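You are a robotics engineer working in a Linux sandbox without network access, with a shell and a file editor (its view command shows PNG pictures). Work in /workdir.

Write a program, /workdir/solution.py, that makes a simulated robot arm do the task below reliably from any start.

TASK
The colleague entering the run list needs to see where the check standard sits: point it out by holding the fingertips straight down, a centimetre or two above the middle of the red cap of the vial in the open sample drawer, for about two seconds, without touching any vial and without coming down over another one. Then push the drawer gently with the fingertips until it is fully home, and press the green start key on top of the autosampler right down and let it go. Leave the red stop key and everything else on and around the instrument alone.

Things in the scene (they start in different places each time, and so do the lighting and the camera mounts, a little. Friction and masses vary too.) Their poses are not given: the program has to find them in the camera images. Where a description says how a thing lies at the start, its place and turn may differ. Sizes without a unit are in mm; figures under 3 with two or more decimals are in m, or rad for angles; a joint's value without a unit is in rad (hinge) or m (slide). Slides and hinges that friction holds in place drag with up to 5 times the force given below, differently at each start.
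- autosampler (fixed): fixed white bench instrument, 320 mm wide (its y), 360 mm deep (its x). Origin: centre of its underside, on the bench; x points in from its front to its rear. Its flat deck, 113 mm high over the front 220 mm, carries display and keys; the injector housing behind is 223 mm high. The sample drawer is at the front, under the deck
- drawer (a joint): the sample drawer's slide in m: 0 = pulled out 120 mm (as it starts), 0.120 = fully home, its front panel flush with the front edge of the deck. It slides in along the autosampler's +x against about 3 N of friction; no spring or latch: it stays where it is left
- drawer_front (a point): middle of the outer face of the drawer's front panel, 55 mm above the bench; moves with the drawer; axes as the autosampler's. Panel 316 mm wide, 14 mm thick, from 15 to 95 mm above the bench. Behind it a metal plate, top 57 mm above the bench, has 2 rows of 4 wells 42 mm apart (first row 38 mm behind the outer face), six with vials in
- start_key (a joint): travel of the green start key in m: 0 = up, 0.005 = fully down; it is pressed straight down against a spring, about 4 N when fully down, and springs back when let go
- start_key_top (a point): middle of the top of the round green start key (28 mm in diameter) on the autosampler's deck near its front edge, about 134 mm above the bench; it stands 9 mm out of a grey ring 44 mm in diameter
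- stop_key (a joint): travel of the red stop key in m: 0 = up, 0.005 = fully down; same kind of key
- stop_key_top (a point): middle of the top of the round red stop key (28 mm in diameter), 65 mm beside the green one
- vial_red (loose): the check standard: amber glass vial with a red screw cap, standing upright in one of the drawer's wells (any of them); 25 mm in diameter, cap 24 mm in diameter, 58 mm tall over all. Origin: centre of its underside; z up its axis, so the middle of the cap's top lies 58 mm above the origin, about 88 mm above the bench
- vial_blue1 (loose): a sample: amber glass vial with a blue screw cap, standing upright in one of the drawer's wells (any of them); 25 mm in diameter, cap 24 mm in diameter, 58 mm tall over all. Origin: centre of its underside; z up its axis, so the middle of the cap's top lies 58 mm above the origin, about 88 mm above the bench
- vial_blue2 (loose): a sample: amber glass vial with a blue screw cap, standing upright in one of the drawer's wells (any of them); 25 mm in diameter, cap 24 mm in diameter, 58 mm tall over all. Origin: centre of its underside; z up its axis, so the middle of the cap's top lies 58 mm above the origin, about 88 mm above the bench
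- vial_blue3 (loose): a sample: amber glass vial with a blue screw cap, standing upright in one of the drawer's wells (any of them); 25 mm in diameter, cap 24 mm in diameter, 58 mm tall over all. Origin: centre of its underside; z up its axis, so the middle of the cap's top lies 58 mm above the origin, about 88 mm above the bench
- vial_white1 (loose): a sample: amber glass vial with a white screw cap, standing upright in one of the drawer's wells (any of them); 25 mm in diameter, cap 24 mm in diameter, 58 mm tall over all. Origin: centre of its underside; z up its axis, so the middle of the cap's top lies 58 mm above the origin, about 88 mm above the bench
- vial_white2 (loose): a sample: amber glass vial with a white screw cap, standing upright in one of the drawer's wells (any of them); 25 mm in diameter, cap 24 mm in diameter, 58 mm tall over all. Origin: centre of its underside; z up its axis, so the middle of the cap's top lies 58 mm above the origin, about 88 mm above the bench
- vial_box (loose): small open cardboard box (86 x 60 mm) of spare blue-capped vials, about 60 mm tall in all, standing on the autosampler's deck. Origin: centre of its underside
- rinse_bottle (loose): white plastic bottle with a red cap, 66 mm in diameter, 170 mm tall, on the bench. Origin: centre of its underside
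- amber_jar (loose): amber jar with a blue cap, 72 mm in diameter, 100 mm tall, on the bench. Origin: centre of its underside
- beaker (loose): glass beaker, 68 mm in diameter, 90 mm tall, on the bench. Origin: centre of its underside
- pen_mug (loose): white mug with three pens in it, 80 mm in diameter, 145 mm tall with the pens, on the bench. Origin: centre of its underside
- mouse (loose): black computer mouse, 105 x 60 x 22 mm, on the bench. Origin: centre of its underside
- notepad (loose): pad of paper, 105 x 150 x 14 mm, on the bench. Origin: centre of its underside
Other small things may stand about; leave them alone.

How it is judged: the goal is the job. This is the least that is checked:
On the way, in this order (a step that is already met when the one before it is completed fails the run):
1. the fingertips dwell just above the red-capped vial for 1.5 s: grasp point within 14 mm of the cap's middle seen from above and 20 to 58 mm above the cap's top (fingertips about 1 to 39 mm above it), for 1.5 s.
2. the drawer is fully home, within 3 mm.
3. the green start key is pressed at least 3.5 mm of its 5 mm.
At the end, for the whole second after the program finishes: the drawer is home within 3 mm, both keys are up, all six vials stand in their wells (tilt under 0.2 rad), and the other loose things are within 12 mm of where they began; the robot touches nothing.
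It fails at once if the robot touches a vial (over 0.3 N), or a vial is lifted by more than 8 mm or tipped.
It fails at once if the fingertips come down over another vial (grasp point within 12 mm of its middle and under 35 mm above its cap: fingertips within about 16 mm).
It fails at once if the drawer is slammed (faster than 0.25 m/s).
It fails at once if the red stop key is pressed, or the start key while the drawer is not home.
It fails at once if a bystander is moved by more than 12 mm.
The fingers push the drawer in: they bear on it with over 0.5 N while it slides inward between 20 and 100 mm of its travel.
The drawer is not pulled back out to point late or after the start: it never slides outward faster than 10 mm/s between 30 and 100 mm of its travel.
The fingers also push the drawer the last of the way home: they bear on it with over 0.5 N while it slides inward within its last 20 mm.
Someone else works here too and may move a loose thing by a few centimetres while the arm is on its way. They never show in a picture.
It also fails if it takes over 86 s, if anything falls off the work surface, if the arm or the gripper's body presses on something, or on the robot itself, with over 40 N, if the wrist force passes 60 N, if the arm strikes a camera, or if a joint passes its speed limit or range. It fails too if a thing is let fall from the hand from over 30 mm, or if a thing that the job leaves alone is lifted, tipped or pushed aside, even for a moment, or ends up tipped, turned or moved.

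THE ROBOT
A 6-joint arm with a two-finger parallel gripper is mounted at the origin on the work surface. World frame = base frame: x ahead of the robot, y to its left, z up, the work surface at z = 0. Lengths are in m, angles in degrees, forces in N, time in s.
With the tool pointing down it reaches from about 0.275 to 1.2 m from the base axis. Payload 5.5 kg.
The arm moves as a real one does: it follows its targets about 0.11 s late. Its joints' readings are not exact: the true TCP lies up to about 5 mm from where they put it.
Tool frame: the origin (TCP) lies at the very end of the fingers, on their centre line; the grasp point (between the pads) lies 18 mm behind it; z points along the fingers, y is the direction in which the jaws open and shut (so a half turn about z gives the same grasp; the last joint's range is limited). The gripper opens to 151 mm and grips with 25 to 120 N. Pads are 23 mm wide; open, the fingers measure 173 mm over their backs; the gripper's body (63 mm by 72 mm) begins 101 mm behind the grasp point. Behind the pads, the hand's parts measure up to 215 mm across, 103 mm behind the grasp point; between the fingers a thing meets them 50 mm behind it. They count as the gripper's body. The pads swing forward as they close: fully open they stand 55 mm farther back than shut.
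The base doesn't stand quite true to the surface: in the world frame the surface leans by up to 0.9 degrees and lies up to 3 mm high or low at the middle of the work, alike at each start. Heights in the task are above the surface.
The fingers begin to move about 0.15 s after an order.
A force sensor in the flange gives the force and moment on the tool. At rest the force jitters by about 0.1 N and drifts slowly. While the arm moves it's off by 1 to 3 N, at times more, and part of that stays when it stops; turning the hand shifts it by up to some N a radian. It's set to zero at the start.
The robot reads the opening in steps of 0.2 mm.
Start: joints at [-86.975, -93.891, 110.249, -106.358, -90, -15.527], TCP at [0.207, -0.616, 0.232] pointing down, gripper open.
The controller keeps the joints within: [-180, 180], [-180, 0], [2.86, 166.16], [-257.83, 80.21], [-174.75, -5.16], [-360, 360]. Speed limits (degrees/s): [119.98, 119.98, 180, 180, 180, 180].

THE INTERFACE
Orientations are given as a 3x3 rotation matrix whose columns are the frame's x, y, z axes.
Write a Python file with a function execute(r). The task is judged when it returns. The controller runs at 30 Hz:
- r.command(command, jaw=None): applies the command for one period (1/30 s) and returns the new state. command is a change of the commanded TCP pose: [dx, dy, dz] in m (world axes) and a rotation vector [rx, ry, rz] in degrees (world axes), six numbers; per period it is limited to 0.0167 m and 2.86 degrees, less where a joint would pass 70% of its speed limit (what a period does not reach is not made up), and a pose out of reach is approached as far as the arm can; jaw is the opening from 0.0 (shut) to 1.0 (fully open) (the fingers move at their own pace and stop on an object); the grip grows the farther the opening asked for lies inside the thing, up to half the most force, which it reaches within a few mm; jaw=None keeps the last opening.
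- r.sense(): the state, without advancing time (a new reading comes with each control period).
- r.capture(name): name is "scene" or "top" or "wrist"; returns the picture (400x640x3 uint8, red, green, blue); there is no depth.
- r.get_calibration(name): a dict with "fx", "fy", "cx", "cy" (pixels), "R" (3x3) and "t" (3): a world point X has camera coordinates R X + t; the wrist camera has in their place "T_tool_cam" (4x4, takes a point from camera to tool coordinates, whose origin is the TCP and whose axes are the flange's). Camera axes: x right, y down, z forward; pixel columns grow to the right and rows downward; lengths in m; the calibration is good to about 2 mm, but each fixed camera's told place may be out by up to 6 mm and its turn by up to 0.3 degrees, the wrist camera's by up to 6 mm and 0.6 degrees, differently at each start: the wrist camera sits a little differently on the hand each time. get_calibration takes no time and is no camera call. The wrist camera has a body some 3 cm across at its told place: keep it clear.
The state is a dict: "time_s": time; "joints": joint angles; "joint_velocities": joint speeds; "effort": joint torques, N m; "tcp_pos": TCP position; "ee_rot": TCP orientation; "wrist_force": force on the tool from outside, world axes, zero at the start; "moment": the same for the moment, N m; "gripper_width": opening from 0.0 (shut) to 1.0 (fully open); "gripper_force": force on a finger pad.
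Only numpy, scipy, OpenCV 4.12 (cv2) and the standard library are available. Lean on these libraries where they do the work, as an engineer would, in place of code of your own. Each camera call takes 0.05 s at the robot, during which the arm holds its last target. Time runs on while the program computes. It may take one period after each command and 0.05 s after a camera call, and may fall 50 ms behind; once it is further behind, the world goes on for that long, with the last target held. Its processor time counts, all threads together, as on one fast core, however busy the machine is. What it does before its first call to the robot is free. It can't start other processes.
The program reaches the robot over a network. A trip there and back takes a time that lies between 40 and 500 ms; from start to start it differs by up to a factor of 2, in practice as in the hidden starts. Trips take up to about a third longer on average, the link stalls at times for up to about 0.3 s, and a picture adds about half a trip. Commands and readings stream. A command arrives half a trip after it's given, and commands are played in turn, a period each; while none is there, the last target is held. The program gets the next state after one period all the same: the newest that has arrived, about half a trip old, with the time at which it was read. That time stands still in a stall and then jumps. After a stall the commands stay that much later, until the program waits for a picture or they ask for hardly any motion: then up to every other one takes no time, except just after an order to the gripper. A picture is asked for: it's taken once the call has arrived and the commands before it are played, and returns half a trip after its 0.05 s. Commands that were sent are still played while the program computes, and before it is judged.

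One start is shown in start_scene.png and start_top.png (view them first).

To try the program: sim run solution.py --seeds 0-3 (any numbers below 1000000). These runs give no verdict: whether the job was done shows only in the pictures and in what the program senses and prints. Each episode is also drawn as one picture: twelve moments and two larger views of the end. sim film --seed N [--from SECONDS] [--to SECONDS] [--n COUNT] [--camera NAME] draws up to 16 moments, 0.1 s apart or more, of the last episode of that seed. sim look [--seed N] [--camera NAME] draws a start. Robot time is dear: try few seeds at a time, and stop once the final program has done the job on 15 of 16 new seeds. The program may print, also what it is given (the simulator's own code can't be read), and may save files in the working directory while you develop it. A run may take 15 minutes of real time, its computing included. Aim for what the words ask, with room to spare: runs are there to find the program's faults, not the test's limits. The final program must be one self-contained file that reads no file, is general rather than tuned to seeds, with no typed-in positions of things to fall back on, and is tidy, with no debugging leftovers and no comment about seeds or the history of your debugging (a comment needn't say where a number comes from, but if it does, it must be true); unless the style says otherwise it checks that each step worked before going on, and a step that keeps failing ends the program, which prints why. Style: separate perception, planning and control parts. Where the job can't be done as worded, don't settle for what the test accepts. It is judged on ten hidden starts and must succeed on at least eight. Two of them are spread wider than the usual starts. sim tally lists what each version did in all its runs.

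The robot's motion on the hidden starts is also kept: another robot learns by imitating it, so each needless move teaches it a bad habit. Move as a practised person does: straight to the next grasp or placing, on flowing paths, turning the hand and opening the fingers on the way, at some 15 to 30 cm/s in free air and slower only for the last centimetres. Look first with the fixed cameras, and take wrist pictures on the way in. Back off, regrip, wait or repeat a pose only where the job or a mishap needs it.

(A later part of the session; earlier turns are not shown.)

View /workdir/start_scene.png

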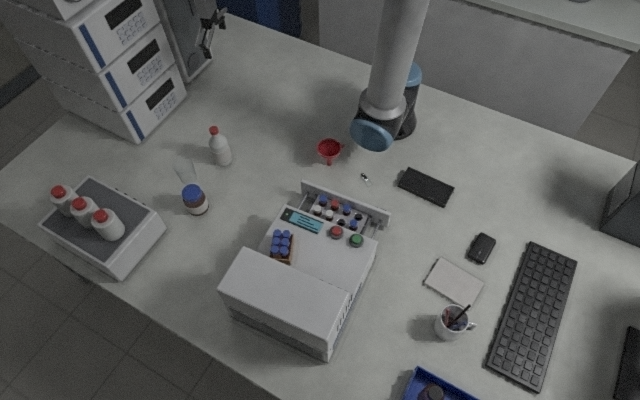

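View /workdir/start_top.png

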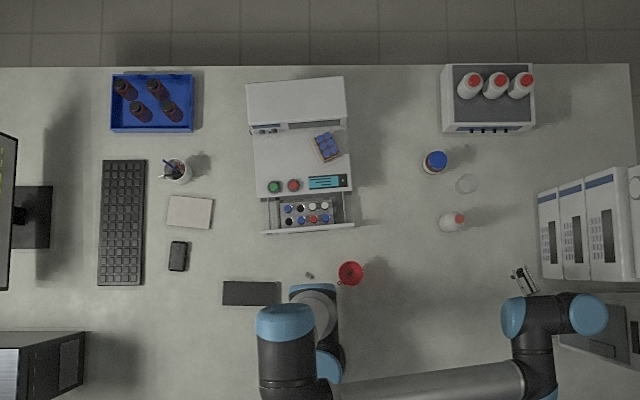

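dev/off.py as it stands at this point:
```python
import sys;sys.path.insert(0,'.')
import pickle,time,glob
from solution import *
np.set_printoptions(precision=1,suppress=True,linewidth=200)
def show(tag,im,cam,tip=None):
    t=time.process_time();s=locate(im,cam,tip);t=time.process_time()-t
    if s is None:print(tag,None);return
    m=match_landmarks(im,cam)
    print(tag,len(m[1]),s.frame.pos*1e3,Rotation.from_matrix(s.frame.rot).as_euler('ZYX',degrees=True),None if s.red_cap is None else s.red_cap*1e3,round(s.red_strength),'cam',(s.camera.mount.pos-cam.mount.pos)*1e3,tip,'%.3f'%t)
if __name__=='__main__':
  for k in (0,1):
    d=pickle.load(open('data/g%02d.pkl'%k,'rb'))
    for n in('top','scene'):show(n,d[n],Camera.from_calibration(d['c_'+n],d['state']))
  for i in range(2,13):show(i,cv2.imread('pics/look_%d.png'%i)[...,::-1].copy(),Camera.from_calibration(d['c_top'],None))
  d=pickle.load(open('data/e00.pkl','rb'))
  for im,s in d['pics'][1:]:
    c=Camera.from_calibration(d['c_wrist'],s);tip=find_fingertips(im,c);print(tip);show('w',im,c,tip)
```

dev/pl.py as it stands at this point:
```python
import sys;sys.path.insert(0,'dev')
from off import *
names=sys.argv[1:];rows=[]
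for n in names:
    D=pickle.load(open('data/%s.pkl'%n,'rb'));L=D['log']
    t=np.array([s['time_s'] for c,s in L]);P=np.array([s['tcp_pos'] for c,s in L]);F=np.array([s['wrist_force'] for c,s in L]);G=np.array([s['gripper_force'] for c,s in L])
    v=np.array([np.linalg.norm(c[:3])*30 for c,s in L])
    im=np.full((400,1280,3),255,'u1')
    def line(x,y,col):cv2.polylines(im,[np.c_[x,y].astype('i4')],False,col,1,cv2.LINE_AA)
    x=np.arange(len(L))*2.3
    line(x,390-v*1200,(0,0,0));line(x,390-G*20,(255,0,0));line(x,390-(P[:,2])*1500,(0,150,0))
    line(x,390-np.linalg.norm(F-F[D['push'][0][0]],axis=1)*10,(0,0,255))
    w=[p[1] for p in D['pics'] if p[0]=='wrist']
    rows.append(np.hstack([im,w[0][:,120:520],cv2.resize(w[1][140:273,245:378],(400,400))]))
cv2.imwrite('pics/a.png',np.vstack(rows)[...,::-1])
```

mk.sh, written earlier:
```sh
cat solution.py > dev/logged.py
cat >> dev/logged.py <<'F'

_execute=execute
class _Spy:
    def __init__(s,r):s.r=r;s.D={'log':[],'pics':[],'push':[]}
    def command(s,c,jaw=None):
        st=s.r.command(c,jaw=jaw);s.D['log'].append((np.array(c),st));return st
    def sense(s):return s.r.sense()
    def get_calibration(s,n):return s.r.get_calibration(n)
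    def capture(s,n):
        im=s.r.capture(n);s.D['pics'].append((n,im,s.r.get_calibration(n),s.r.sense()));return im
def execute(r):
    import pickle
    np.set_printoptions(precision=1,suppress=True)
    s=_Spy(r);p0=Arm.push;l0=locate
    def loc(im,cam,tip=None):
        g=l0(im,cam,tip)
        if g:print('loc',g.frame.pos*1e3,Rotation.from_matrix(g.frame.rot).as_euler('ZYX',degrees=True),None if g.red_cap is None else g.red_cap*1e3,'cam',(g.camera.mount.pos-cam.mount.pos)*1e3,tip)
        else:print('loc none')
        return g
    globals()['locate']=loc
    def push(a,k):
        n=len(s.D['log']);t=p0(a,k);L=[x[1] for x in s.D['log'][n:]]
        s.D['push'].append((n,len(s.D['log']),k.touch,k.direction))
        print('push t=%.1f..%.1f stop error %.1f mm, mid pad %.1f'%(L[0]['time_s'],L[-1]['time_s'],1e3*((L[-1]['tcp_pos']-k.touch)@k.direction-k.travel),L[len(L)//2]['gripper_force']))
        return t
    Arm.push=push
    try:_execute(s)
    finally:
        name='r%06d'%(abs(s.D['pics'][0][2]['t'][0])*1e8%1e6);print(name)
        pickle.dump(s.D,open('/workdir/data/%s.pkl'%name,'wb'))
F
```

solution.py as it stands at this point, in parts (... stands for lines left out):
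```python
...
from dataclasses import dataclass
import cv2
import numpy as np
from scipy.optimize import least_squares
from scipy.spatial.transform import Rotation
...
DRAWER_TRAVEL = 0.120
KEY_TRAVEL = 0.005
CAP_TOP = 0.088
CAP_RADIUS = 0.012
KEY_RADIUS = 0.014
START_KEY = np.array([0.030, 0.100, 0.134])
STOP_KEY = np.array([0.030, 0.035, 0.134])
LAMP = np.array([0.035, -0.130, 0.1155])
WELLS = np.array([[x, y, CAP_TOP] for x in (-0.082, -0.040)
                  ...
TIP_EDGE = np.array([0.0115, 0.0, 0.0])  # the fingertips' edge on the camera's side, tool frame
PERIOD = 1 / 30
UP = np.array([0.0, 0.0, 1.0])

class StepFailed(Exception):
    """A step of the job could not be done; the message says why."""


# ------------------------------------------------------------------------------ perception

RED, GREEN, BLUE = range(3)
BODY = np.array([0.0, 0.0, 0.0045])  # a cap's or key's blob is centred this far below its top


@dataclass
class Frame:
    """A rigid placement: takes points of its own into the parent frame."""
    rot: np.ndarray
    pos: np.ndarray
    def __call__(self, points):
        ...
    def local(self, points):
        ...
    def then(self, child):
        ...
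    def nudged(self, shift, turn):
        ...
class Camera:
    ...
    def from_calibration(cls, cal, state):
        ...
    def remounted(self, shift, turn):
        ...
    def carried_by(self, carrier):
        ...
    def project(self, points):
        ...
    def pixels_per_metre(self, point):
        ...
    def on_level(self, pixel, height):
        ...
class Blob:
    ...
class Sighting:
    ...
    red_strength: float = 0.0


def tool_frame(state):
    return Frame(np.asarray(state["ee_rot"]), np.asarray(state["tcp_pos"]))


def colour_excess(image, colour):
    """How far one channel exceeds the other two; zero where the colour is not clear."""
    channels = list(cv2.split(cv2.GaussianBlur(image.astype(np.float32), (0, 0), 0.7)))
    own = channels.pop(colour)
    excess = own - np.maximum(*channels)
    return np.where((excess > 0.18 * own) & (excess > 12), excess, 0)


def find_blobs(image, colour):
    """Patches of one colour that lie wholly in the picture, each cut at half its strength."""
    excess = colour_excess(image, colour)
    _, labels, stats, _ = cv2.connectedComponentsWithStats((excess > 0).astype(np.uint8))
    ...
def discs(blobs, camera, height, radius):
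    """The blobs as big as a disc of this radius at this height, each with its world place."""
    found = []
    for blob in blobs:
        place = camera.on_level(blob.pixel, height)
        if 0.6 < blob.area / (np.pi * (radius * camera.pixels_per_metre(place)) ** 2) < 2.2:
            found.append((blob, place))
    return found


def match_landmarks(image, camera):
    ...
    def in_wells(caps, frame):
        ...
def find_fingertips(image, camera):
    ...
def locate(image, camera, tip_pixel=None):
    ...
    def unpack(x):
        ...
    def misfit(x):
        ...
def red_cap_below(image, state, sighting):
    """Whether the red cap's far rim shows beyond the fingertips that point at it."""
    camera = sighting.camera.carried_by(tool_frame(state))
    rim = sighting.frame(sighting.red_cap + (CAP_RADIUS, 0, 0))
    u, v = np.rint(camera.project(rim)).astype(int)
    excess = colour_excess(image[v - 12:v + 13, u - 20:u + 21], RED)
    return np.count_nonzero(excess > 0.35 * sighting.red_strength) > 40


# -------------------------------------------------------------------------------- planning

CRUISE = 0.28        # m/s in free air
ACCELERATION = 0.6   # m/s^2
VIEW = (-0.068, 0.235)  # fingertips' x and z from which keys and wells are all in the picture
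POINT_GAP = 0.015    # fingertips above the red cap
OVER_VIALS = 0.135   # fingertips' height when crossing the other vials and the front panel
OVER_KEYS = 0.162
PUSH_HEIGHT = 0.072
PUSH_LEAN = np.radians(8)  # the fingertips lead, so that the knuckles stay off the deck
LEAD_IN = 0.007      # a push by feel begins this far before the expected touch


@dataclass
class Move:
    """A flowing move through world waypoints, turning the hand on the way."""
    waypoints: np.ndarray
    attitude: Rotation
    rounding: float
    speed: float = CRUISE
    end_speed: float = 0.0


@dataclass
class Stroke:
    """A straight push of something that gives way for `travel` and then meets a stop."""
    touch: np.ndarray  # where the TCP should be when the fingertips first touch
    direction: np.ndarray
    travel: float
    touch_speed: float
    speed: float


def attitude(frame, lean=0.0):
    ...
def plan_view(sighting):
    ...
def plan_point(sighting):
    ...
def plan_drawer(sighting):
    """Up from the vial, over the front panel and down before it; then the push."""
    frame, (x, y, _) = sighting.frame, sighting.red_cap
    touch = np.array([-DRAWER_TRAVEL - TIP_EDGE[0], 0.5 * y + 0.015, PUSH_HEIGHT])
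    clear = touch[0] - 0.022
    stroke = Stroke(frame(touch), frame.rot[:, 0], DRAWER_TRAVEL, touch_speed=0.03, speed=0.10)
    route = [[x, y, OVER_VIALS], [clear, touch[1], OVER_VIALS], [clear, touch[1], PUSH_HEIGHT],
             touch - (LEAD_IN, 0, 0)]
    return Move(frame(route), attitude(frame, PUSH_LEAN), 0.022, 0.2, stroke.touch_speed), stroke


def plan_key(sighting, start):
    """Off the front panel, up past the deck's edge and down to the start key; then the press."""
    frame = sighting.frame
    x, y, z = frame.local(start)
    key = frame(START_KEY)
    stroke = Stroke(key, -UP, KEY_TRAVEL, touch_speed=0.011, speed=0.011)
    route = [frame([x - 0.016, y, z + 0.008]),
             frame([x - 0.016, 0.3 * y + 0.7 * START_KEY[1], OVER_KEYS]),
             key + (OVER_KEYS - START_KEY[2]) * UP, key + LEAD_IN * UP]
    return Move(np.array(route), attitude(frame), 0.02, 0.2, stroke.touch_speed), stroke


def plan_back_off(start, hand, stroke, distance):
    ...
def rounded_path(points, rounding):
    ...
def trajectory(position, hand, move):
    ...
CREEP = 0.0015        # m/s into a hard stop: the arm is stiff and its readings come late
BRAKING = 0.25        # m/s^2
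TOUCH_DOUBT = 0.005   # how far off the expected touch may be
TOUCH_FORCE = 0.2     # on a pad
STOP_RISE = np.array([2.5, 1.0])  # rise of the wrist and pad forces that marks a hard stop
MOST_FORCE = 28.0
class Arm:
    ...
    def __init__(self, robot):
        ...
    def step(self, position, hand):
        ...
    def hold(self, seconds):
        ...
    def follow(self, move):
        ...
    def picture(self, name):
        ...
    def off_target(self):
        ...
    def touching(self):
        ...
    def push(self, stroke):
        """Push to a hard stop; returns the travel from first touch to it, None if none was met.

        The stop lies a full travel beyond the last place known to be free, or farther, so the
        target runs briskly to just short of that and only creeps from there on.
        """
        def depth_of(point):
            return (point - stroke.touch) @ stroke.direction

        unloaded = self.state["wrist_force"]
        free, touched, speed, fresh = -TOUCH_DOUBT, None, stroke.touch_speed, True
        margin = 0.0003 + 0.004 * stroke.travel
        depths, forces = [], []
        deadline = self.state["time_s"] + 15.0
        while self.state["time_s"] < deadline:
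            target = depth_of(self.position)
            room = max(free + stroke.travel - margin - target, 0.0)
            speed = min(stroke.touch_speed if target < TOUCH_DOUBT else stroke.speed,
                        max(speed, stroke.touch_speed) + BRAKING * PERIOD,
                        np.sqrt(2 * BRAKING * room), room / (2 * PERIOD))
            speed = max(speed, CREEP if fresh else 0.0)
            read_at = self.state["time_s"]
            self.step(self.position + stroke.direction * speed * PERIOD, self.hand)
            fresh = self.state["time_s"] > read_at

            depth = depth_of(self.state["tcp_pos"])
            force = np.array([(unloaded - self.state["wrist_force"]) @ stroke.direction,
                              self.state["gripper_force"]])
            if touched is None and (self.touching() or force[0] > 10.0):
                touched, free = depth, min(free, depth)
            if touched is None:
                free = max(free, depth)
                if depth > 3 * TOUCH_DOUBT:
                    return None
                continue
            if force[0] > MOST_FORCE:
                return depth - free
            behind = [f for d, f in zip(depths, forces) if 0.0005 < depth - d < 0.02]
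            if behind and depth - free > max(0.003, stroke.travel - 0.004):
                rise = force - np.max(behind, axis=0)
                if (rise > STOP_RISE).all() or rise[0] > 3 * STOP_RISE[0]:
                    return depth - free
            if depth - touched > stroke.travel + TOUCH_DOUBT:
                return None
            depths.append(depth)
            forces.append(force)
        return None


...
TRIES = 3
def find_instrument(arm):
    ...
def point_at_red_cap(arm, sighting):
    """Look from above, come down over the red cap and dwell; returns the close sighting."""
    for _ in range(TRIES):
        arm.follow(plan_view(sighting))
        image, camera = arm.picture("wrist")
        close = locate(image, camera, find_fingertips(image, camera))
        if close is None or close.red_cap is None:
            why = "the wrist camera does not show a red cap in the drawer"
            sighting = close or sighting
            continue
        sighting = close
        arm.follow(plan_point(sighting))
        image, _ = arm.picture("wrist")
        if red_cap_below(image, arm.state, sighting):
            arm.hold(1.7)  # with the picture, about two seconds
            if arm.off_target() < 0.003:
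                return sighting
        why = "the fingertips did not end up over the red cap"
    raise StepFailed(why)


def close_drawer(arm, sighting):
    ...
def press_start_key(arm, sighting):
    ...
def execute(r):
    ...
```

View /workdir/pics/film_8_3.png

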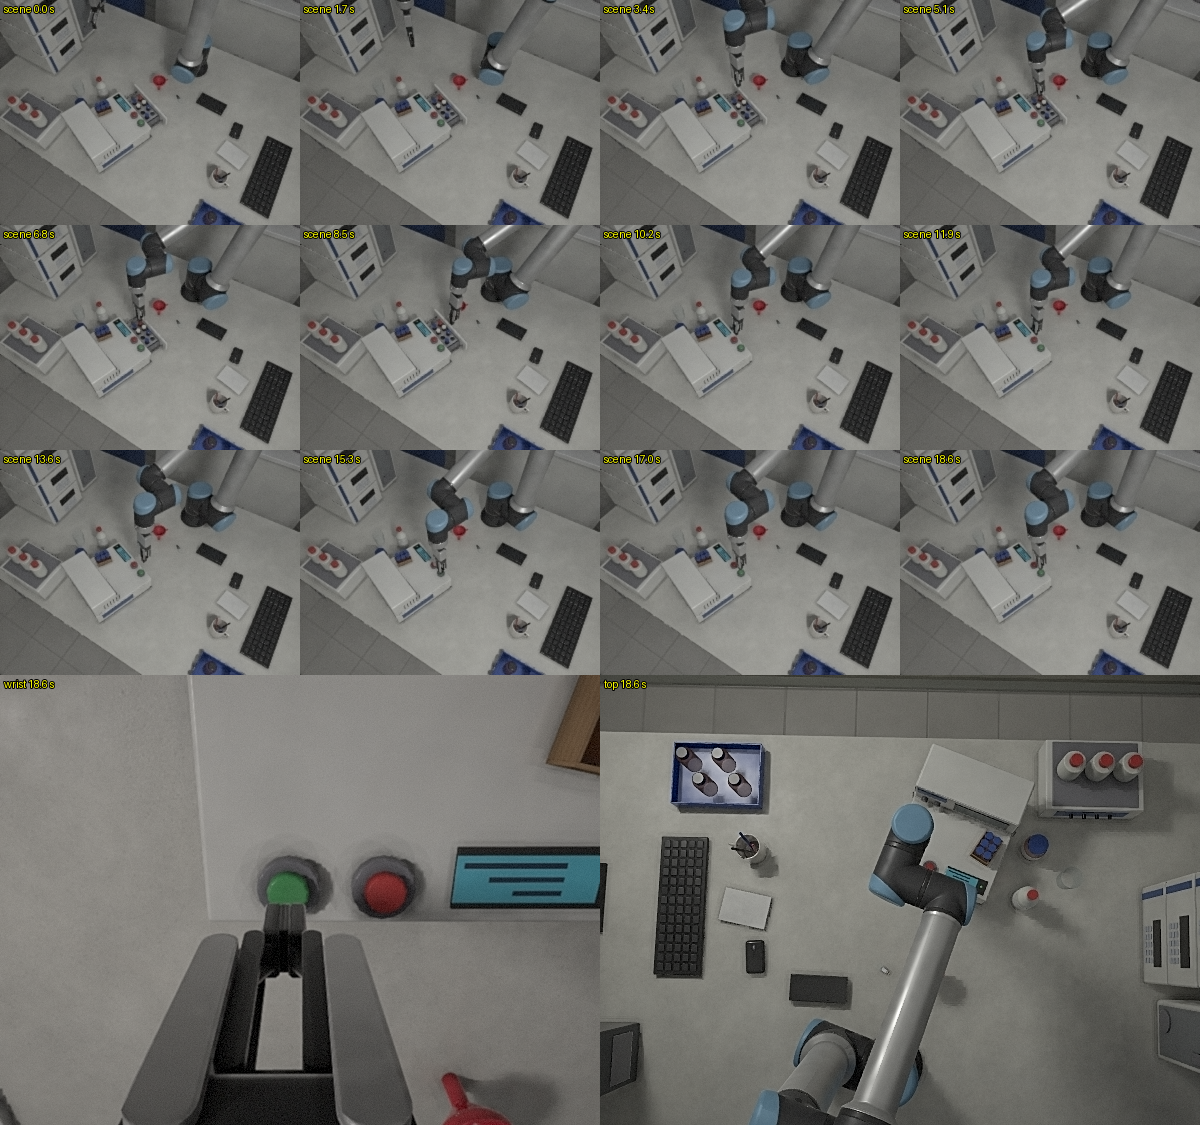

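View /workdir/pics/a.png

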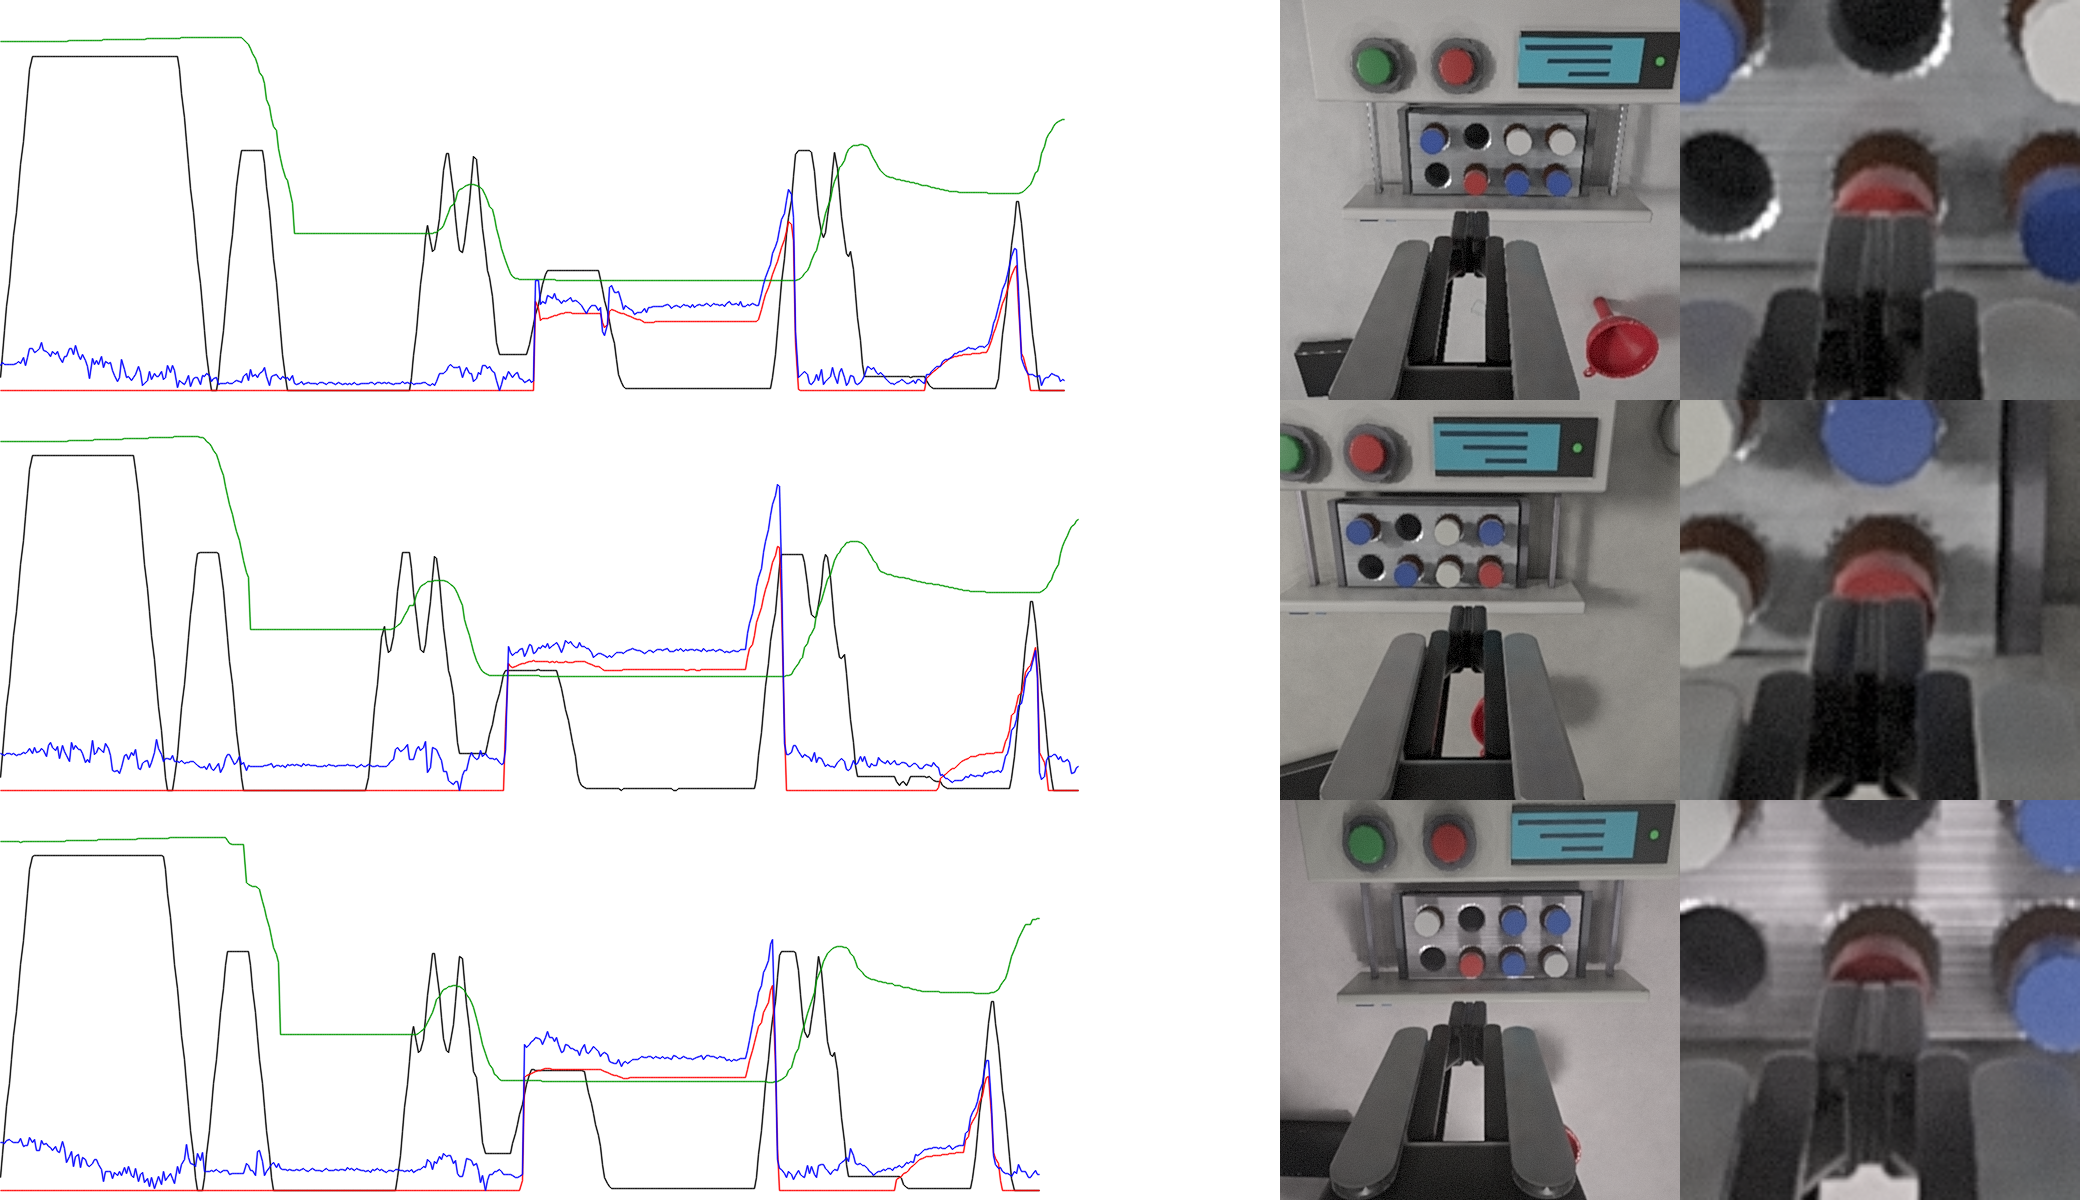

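```bash
cd /workdir; cat > dev/an2.py <<'E'
import sys;sys.path.insert(0,'dev')
from off import *
np.set_printoptions(precision=2)
for f in sorted(glob.glob('data/r*.pkl')):
    D=pickle.load(open(f,'rb'));L=D['log'];P0=D['pics'][0][3]['tcp_pos']
    C=P0+np.cumsum([c[:3] for c,s in L],axis=0);a,b,touch,dr=D['push'][0]
    k=b-8;print(f,'lag',(C[k]-L[k][1]['tcp_pos'])@dr*1e3,'pad',L[k][1]['gripper_force'],'creep s',sum(np.linalg.norm(c[:3])<.00006 for c,s in L[a:b])/30)
    w=[p for p in D['pics'] if p[0]=='wrist'];cam=Camera.from_calibration(w[0][2],w[0][3]);s=locate(w[0][1],cam,find_fingertips(w[0][1],cam))
    c=s.camera.carried_by(tool_frame(w[1][3]));u,v=np.rint(c.project(s.frame(s.red_cap+(CAP_RADIUS,0,0)))).astype(int)
    print(s.red_strength,(colour_excess(w[1][1][v-12:v+13,u-20:u+21],RED)>.35*s.red_strength).sum(),cv2.blur(w[1][1],(5,1))[v-12:v+9:2,u].tolist())
E
python3 dev/an2.py
```

```text
data/r048045.pkl lag 1.1847943162914165 pad 6.007498534745537 creep s 2.5
80.59699249267578 407 [[57, 40, 31], [55, 34, 26], [69, 40, 34], [109, 71, 67], [125, 79, 78], [129, 72, 72], [127, 59, 59], [132, 57, 57], [133, 57, 57], [125, 59, 59], [117, 75, 75]]
data/r930674.pkl lag 1.1753988883697088 pad 5.628178173210472 creep s 2.1
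81.7303695678711 186 [[61, 50, 46], [61, 47, 43], [71, 52, 49], [99, 73, 73], [104, 74, 76], [103, 68, 70], [82, 41, 42], [86, 44, 45], [77, 39, 41], [63, 33, 35], [81, 63, 65]]
data/r987499.pkl lag 1.4666296470367781 pad 3.4254616555699613 creep s 2.1333333333333333
88.3189468383789 342 [[55, 38, 29], [52, 31, 22], [74, 48, 40], [110, 79, 75], [117, 81, 80], [120, 74, 74], [128, 64, 64], [131, 53, 52], [125, 46, 45], [117, 48, 48], [148, 108, 109]]
```

```bash
cd /workdir; python3 - <<'E'
s=open('solution.py').read()
def rep(a,b):
    global s
    assert s.count(a)==1,a
    s=s.replace(a,b)
rep('''def colour_excess(image, colour):
    """How far one channel exceeds the other two; zero where the colour is not clear."""
    channels = list(cv2.split(cv2.GaussianBlur(image.astype(np.float32), (0, 0), 0.7)))
    own = channels.pop(colour)
    excess = own - np.maximum(*channels)
    return np.where((excess > 0.18 * own) & (excess > 12), excess, 0)
''','''def smooth_channels(image):
    return list(cv2.split(cv2.GaussianBlur(image.astype(np.float32), (0, 0), 0.7)))


def colour_excess(image, colour):
    """How far one channel exceeds the other two; zero where the colour is not clear."""
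    channels = smooth_channels(image)
    own = channels.pop(colour)
    excess = own - np.maximum(*channels)
    share, least = CLEAR_COLOUR[colour]
    return np.where((excess > share * own) & (excess > least), excess, 0)
''')
rep('''RED, GREEN, BLUE = range(3)
''','''RED, GREEN, BLUE = range(3)
CLEAR_COLOUR = {RED: (0.16, 12), GREEN: (0.11, 8), BLUE: (0.16, 12)}  # least excess: share, levels
''')
rep("if 0.6 < blob.area","if 0.5 < blob.area")
rep('''    excess = colour_excess(image[v - 12:v + 13, u - 20:u + 21], RED)
    return np.count_nonzero(excess > 0.35 * sighting.red_strength) > 40
''','''    red, green, blue = smooth_channels(image[v - 12:v + 13, u - 20:u + 21])
    # In the hand's shadow the cap can be as dull as the amber glass, but it is not yellowish.
    redness = red - np.maximum(green, blue) - 1.5 * np.maximum(green - blue, 0)
    return np.count_nonzero(redness > 0.22 * sighting.red_strength) > 60
''')
rep('''    touch_speed: float
    speed: float
''','''    touch_speed: float
    speed: float
    margin: float      # the target begins to creep this far before the earliest possible stop
''')
rep('''    stroke = Stroke(frame(touch), frame.rot[:, 0], DRAWER_TRAVEL, touch_speed=0.03, speed=0.10)
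''','''    # No margin is needed: the drawer's drag keeps the hand a little behind its target.
    stroke = Stroke(frame(touch), frame.rot[:, 0], DRAWER_TRAVEL,
                    touch_speed=0.03, speed=0.10, margin=0.0)
''')
rep("PUSH_LEAN), 0.022, 0.2,","PUSH_LEAN), 0.03, 0.2,")
rep("attitude(frame), 0.02, 0.2,","attitude(frame), 0.03, 0.2,")
rep("touch_speed=0.011, speed=0.011)","touch_speed=0.011, speed=0.011, margin=0.0002)")
rep("        margin = 0.0003 + 0.004 * stroke.travel\n","")
rep("stroke.travel - margin - target","stroke.travel - stroke.margin - target")
rep("briskly to just short of that and","briskly up to that and")
open('solution.py','w').write(s)
E
python3 dev/off.py | head -17
cat > dev/an3.py <<'E'
import sys;sys.path.insert(0,'dev')
from off import *
for f in sorted(glob.glob('data/r*.pkl')):
    D=pickle.load(open(f,'rb'))
    w=[p for p in D['pics'] if p[0]=='wrist']
    if len(w)<2: continue
    cam=Camera.from_calibration(w[0][2],w[0][3]);s=locate(w[0][1],cam,find_fingertips(w[0][1],cam))
    c=s.camera.carried_by(tool_frame(w[1][3]));out=[]
    for p in [s.red_cap]+[q for q in WELLS if np.linalg.norm(q-s.red_cap)>.02]:
        u,v=np.rint(c.project(s.frame(p+(CAP_RADIUS,0,0)))).astype(int)
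        red,green,blue=smooth_channels(w[1][1][v-12:v+13,u-20:u+21])
        out.append(int((red-np.maximum(green,blue)-1.5*np.maximum(green-blue,0)>.22*s.red_strength).sum()))
    t=D['pics'][0];tc=Camera.from_calibration(t[2],None);m=match_landmarks(t[1],tc);mw=match_landmarks(w[0][1],cam)
    ar=lambda m,c:np.round([b.area/np.pi/((.014 if p[2]>.12 else .012)*c.pixels_per_metre(m[0](p)))**2 for p,b in m[1]],1)
    print(f[5:],out,ar(m,tc),[round(b.strength) for p,b in m[1]],ar(mw,cam))
E
python3 dev/an3.py
cat solution.py > dev/reach.py; cat >> dev/reach.py <<'E'
def execute(r):
    a=Arm(r);f=Frame(np.eye(3),np.zeros(3))
    a.follow(Move(np.array([[.4,0,.23]]),attitude(f),0))
    for p in ([.32,.04,.135],[.29,.04,.072]):
        a.follow(Move(np.array([p]),attitude(f,PUSH_LEAN),0,.2));a.hold(.6);print(a.off_target(),a.state['joints'],a.state['wrist_force'])
E
sim run dev/reach.py --seeds 5; sh dev/mk.sh; sim run dev/logged.py --seeds 6-8
```

```text
top 7 [533.6  20.2  -0. ] [28.6  0.   0. ] [-40.4 -20.8  88. ] 54 cam [-0. -0.  0.] None 0.038
scene 6 [540.7  10.4  -0. ] [28.4  0.1 -0. ] [-39.2 -21.   88. ] 46 cam [-0.  0.  0.] None 0.029
top 6 [ 550.7 -107.2    0.2] [-16.3   0.   -0. ] [-82.1 -20.7  88. ] 55 cam [ 0.  -0.  -0.2] None 0.028
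scene 6 [ 536.3 -108.6    0.3] [-16.4   0.1  -0.1] [-82.2 -21.   88. ] 36 cam [-0.  -0.  -0.3] None 0.029
2 6 [ 578.7 -150.8   -0.4] [-22.5  -0.1   0. ] [-81.6 -62.5  88. ] 49 cam [-0.   0.   0.4] None 0.034
3 6 [597.3 -66.1  -0.3] [-0.6 -0.   0.1] [-82.1  20.5  88. ] 55 cam [-0.  -0.   0.3] None 0.034
4 6 [623.   -5.1  -0.3] [-3.6 -0.   0. ] [-81.7 -21.   88. ] 52 cam [-0.  -0.   0.3] None 0.031
5 6 [584.3   1.8  -0.2] [-17.2  -0.    0. ] [-82.2 -62.8  88. ] 35 cam [-0.   0.   0.2] None 0.035
6 6 [571.   79.3   0.1] [-27.8  -0.   -0.1] [-40.5 -63.3  88. ] 57 cam [ 0.   0.  -0.1] None 0.032
7 6 [600.2 -38.5  -0.3] [ 6.1 -0.   0. ] [-40.3  62.9  88. ] 50 cam [-0.  -0.   0.3] None 0.025
8 6 [583.6  14.4  -0.5] [-10.9  -0.    0. ] [-40.2 -62.1  88. ] 46 cam [-0.  -0.   0.5] None 0.030
9 6 [597.8 -66.7  -0.5] [-3.3 -0.1  0.1] [-39.9 -20.6  88. ] 46 cam [-0.  -0.   0.5] None 0.026
10 6 [589.2  97.3  -0.4] [-16.8  -0.1   0. ] [-40.4 -62.3  88. ] 41 cam [-0.   0.   0.4] None 0.030
11 7 [587.3 126.4  -0.3] [0.9 0.  0. ] [-40.7 -62.8  88. ] 50 cam [ 0.  -0.   0.3] None 0.029
12 6 [618.5  78.3  -0.3] [-14.9  -0.    0. ] [-81.8 -20.7  88. ] 45 cam [-0.  -0.   0.3] None 0.029
[310.3 211.9]
w 7 [ 547.  -112.9    3. ] [-16.3   0.3   0. ] [-82.1 -21.   88. ] 91 cam [ 2.3 -2.2  4.3] [310.3 211.9] 0.036
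r048045.pkl [485, 0, 0, 0, 0, 0, 0, 0] [1.2 1.1 1.  1.1 1.  1.2 0.3] [33, 59, 31, 31, 31, 49, 11] [1.1 1.  1.  1.  1.  1.  0.1]
r930674.pkl [380, 0, 0, 0, 0, 0, 0, 0] [1.2 1.1 1.1 1.1 1.1 1.3] [24, 53, 33, 33, 34, 56] [1.  1.  1.  1.  0.9 0.9 0.1]
r987499.pkl [437, 0, 0, 0, 0, 0, 0, 0] [1.1 1.1 1.1 1.3 1.1 1.2] [28, 53, 36, 35, 34, 46] [1.  1.  0.9 1.  1.  0.9 0.1]
seed 5: ran (7.1 s)
  peaks (forces smoothed over 0.04 s; joint_speed as a share of its limit): {'wrist_N': 2.63, 'joint_speed': 0.36}
  printed:
    4.511677052072599e-06 [ -31.99560084 -142.43193944  146.25608379 -100.6217793   -85.77178387
      -31.74387263] [-2.92359514 -3.57951405 -0.27760444]
    9.70510949342124e-07 [ -37.35593079 -149.25607162  153.25488646 -100.37331677  -85.15606036
      -37.08501537] [-2.96566967 -3.50489043 -0.82865414]
seed 5 drawn, picture: /workdir/pics/film_9_5.png
1 run
seed 6: ran (17.02 s)
  peaks (forces smoothed over 0.04 s; joint_speed as a share of its limit): {'wrist_N': 18.95, 'joint_speed': 0.29}
  printed:
    loc [586.7  -2.1   0.1] [-16.1   0.   -0. ] [-81.9 -63.6  88. ] cam [-0.   0.  -0.1] None
    loc [590.1  -1.9   4.3] [-16.5   0.3  -0.1] [-82. -63.  88.] cam [-0.  -2.4  4.1] [310.6 207.7]
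    push t=8.1..10.9 stop error -1.0 mm, mid pad 3.6
    drawer home: stop met after 120.6 mm
    push t=12.2..14.5 stop error 1.8 mm, mid pad 0.0
    start key pressed: stop met after 5.4 mm
    r451069
seed 7: ran (18.17 s)
  peaks (forces smoothed over 0.04 s; joint_speed as a share of its limit): {'wrist_N': 14.03, 'joint_speed': 0.34}
  printed:
    loc [563.5 104.1   0.2] [-25.8  -0.   -0. ] [-40.4 -63.6  88. ] cam [ 0.   0.  -0.2] None
    loc [564.6 102.7   2.8] [-26.2   0.1  -0.1] [-39.9 -63.1  88. ] cam [0.  0.3 2.8] [305.8 206.7]
    push t=8.7..12.2 stop error -0.2 mm, mid pad 2.1
    drawer home: stop met after 120.9 mm
    push t=13.6..15.6 stop error 0.4 mm, mid pad 0.7
    start key pressed: stop met after 5.4 mm
    r410929
seed 8: ran (18.68 s)
  peaks (forces smoothed over 0.04 s; joint_speed as a share of its limit): {'wrist_N': 28.43, 'joint_speed': 0.29}
  printed:
    loc [597.1 -42.7   0.1] [8. 0. 0.] [-40.4  63.2  88. ] cam [ 0.  -0.  -0.1] None
    loc [597.7 -45.7   3.1] [ 7.7  0.2 -0.3] [-40.1  62.9  88. ] cam [0.5 0.8 3.4] [305.3 207.9]
    push t=8.7..12.8 stop error -0.8 mm, mid pad 5.3
    drawer home: stop met after 121.6 mm
    push t=14.1..16.1 stop error 0.0 mm, mid pad 0.0
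    start key pressed: stop met after 5.2 mm
    r290424
seed 6 drawn, picture: /workdir/pics/film_12_6.png
seed 7 drawn, picture: /workdir/pics/film_12_7.png
seed 8 drawn, picture: /workdir/pics/film_12_8.png
3 run
```

```bash
cd /workdir; python3 - <<'E'
import sys;sys.path.insert(0,'dev')
from off import *
for f in sorted(glob.glob('data/r*.pkl')):
    D=pickle.load(open(f,'rb'));L=D['log']
    w=[p for p in D['pics'] if p[0]=='wrist'];cam=Camera.from_calibration(w[0][2],w[0][3]);s=locate(w[0][1],cam,find_fingertips(w[0][1],cam))
    t=np.array([x['time_s'] for c,x in L]);P=s.frame.local([x['tcp_pos'] for c,x in L])
    near=np.linalg.norm(P-s.red_cap-[0,0,.015],axis=1)<.003
    a,b,_,_=D['push'][0]
    oth=[q for q in WELLS if np.linalg.norm(q-s.red_cap)>.02]
    m=np.min([np.linalg.norm(P[:a,:2]-q[:2],axis=1) for q in oth],axis=0)<.025
    pan=(P[:a,0]>-.132)&(P[:a,0]<-.095)&(abs(P[:a,1])<.17)
    red=np.linalg.norm(P[b:,:2]-STOP_KEY[:2],axis=1).min()
    print(f,'dwell %.2f'%(t[near][-1]-max(w[1][3]['time_s']-.05,0)),'..%.2f'%(t[near][-1]-t[np.argmax(near)-1]),'over others %.0f'%(1e3*(P[:a][m,2].min()-.088)) if m.any() else '','over panel %.0f'%(1e3*(P[:a][pan,2].min()-.095)) if pan.any() else '','to stop key %.0f'%(red*1e3),'creep',sum(np.linalg.norm(c[:3])<.00006 for c,s in L[a:b])/30)
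h=attitude(Frame(np.eye(3),np.zeros(3)))
print([p for p,_ in trajectory(np.ones(3),h,Move(np.ones((1,3)),h,0.))], len(list(trajectory(np.ones(3),h,Move(np.ones((1,3))+1e-4,h,0.)))))
E
python3 dev/pl.py r451069 r410929 r290424; awk 'length>100' solution.py
```

View /workdir/pics/a.png

```text
data/r048045.pkl dwell 2.23 ..2.68  over panel 39 to stop key 55 creep 2.5
data/r290424.pkl dwell 2.22 ..2.64 over others 46 over panel 40 to stop key 44 creep 2.2333333333333334
data/r410929.pkl dwell 2.15 ..2.49 over others 45 over panel 40 to stop key 55 creep 1.6
data/r451069.pkl dwell 2.12 ..2.39  over panel 38 to stop key 55 creep 1.0333333333333334
data/r930674.pkl dwell 2.12 ..2.58 over others 146 over panel 39 to stop key 42 creep 2.1
data/r987499.pkl dwell 2.18 ..2.53 over others 135 over panel 39 to stop key 43 creep 2.1333333333333333
[array([1., 1., 1.])] 2
```

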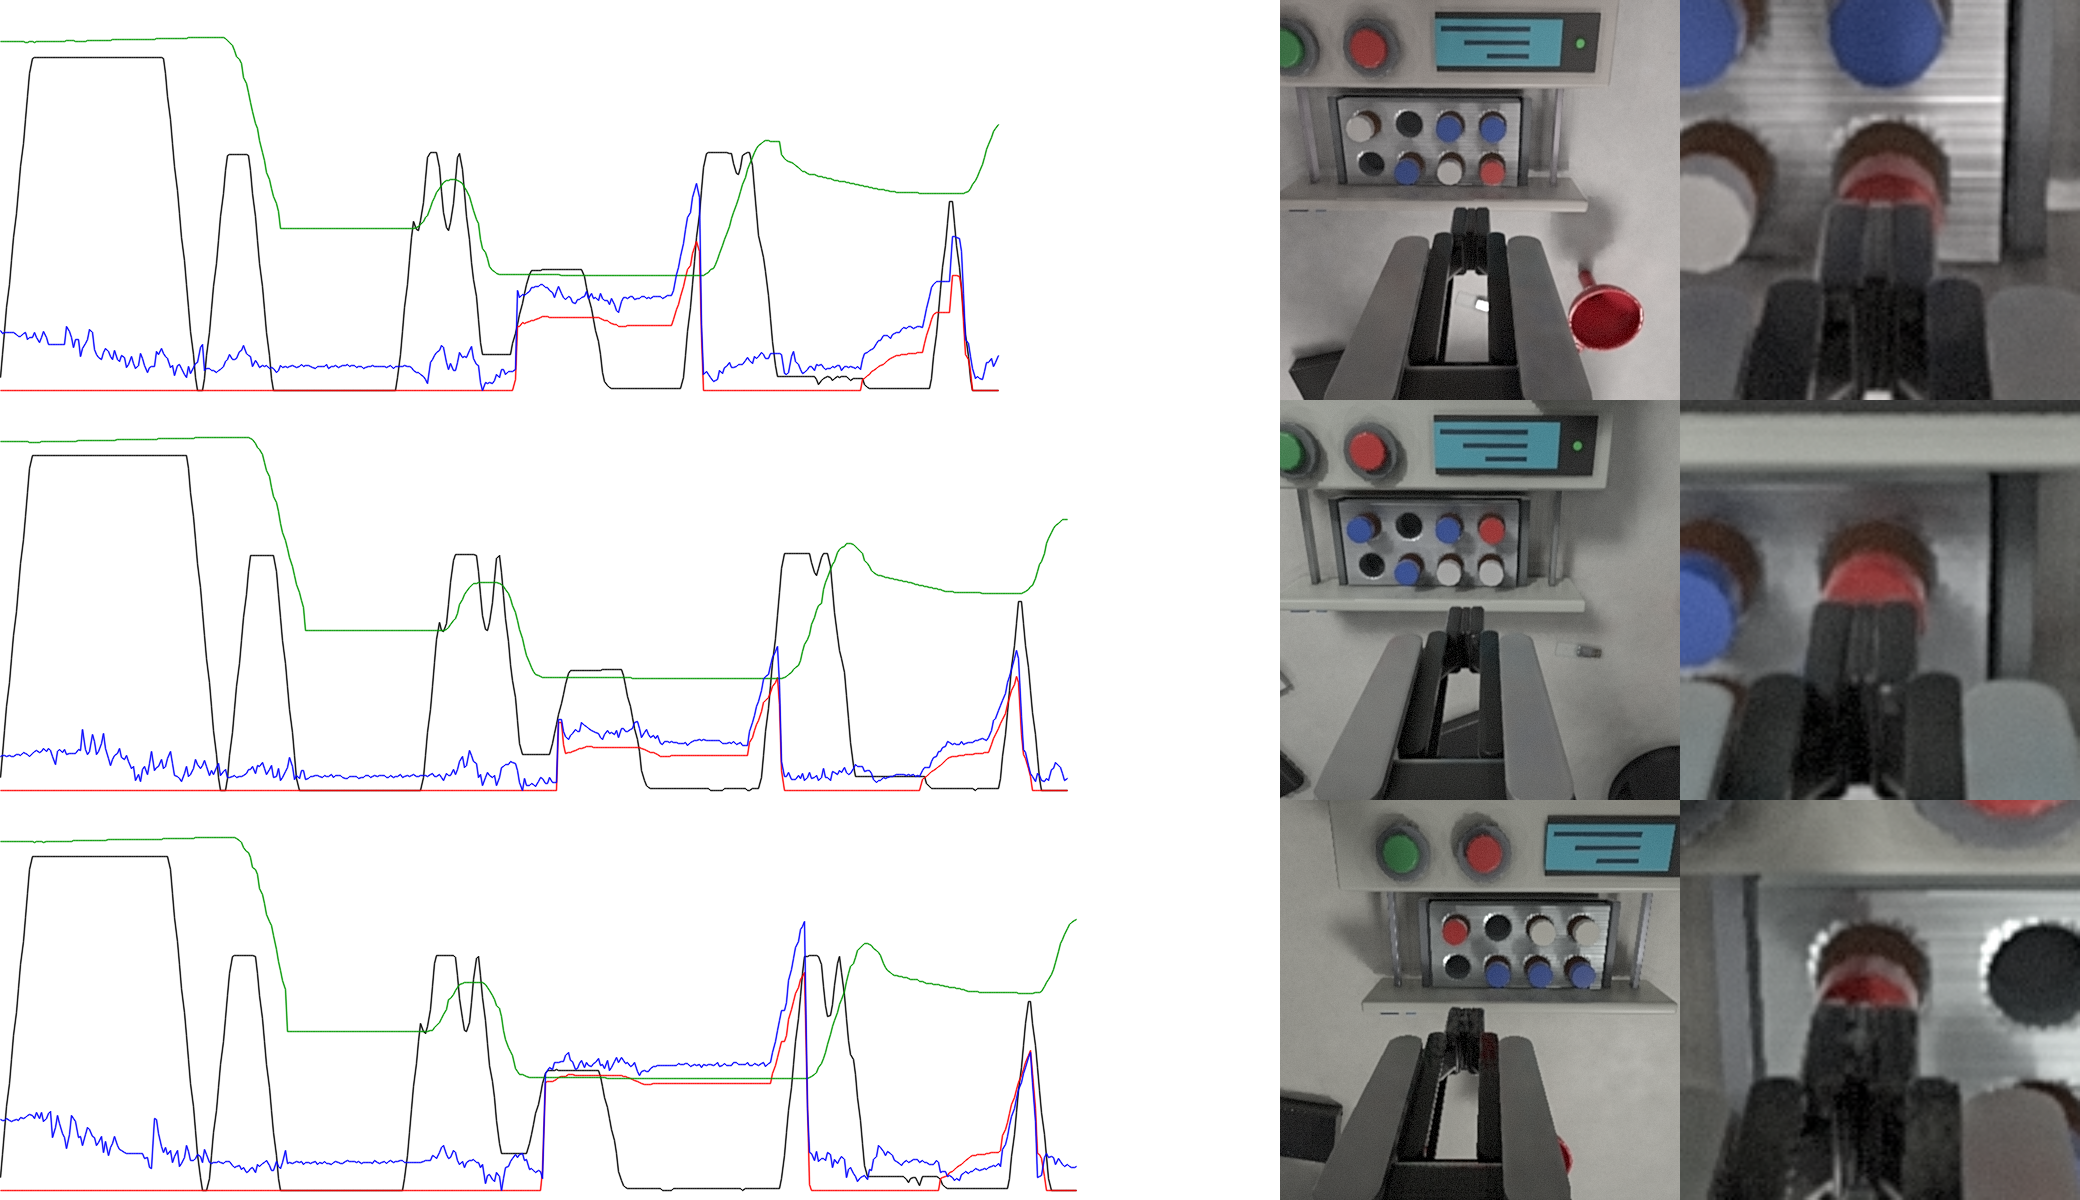

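```bash
cd /workdir; sed -i 's/arm.hold(1.7)/arm.hold(1.6)/' solution.py; sim run solution.py --seeds 100-107
```

```text
seed 100: ran (17.12 s)
  peaks (forces smoothed over 0.04 s; joint_speed as a share of its limit): {'wrist_N': 12.31, 'joint_speed': 0.29}
  printed:
    drawer home: stop met after 120.8 mm
    start key pressed: stop met after 5.3 mm
seed 101: ran (17.34 s)
  peaks (forces smoothed over 0.04 s; joint_speed as a share of its limit): {'wrist_N': 20.67, 'joint_speed': 0.28}
  printed:
    drawer home: stop met after 121.5 mm
    start key pressed: stop met after 5.2 mm
seed 102: ran (16.17 s)
  peaks (forces smoothed over 0.04 s; joint_speed as a share of its limit): {'wrist_N': 22.8, 'joint_speed': 0.33}
  printed:
    drawer home: stop met after 119.6 mm
    start key pressed: stop met after 5.4 mm
seed 103: ran (17.79 s)
  peaks (forces smoothed over 0.04 s; joint_speed as a share of its limit): {'wrist_N': 21.59, 'joint_speed': 0.29}
  printed:
    drawer home: stop met after 122.0 mm
    start key pressed: stop met after 5.3 mm
seed 104: ran (17.55 s)
  peaks (forces smoothed over 0.04 s; joint_speed as a share of its limit): {'wrist_N': 17.6, 'joint_speed': 0.29}
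  printed:
    drawer home: stop met after 121.0 mm
    start key pressed: stop met after 5.5 mm
seed 105: ran (18.86 s)
  peaks (forces smoothed over 0.04 s; joint_speed as a share of its limit): {'wrist_N': 24.04, 'joint_speed': 0.36}
  printed:
    drawer home: stop met after 121.4 mm
    start key pressed: stop met after 5.3 mm
seed 106: ran (17.45 s)
  peaks (forces smoothed over 0.04 s; joint_speed as a share of its limit): {'wrist_N': 26.1, 'joint_speed': 0.28}
  printed:
    drawer home: stop met after 121.2 mm
    start key pressed: stop met after 5.2 mm
seed 107: ran (17.33 s)
  peaks (forces smoothed over 0.04 s; joint_speed as a share of its limit): {'wrist_N': 22.79, 'joint_speed': 0.29}
  printed:
    drawer home: stop met after 120.7 mm
    start key pressed: stop met after 5.3 mm
seed 100 drawn, picture: /workdir/pics/film_20_100.png
seed 101 drawn, picture: /workdir/pics/film_20_101.png
seed 102 drawn, picture: /workdir/pics/film_20_102.png
seed 103 drawn, picture: /workdir/pics/film_20_103.png
seed 104 drawn, picture: /workdir/pics/film_20_104.png
seed 105 drawn, picture: /workdir/pics/film_20_105.png
seed 106 drawn, picture: /workdir/pics/film_20_106.png
seed 107 drawn, picture: /workdir/pics/film_20_107.png
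8 run
```

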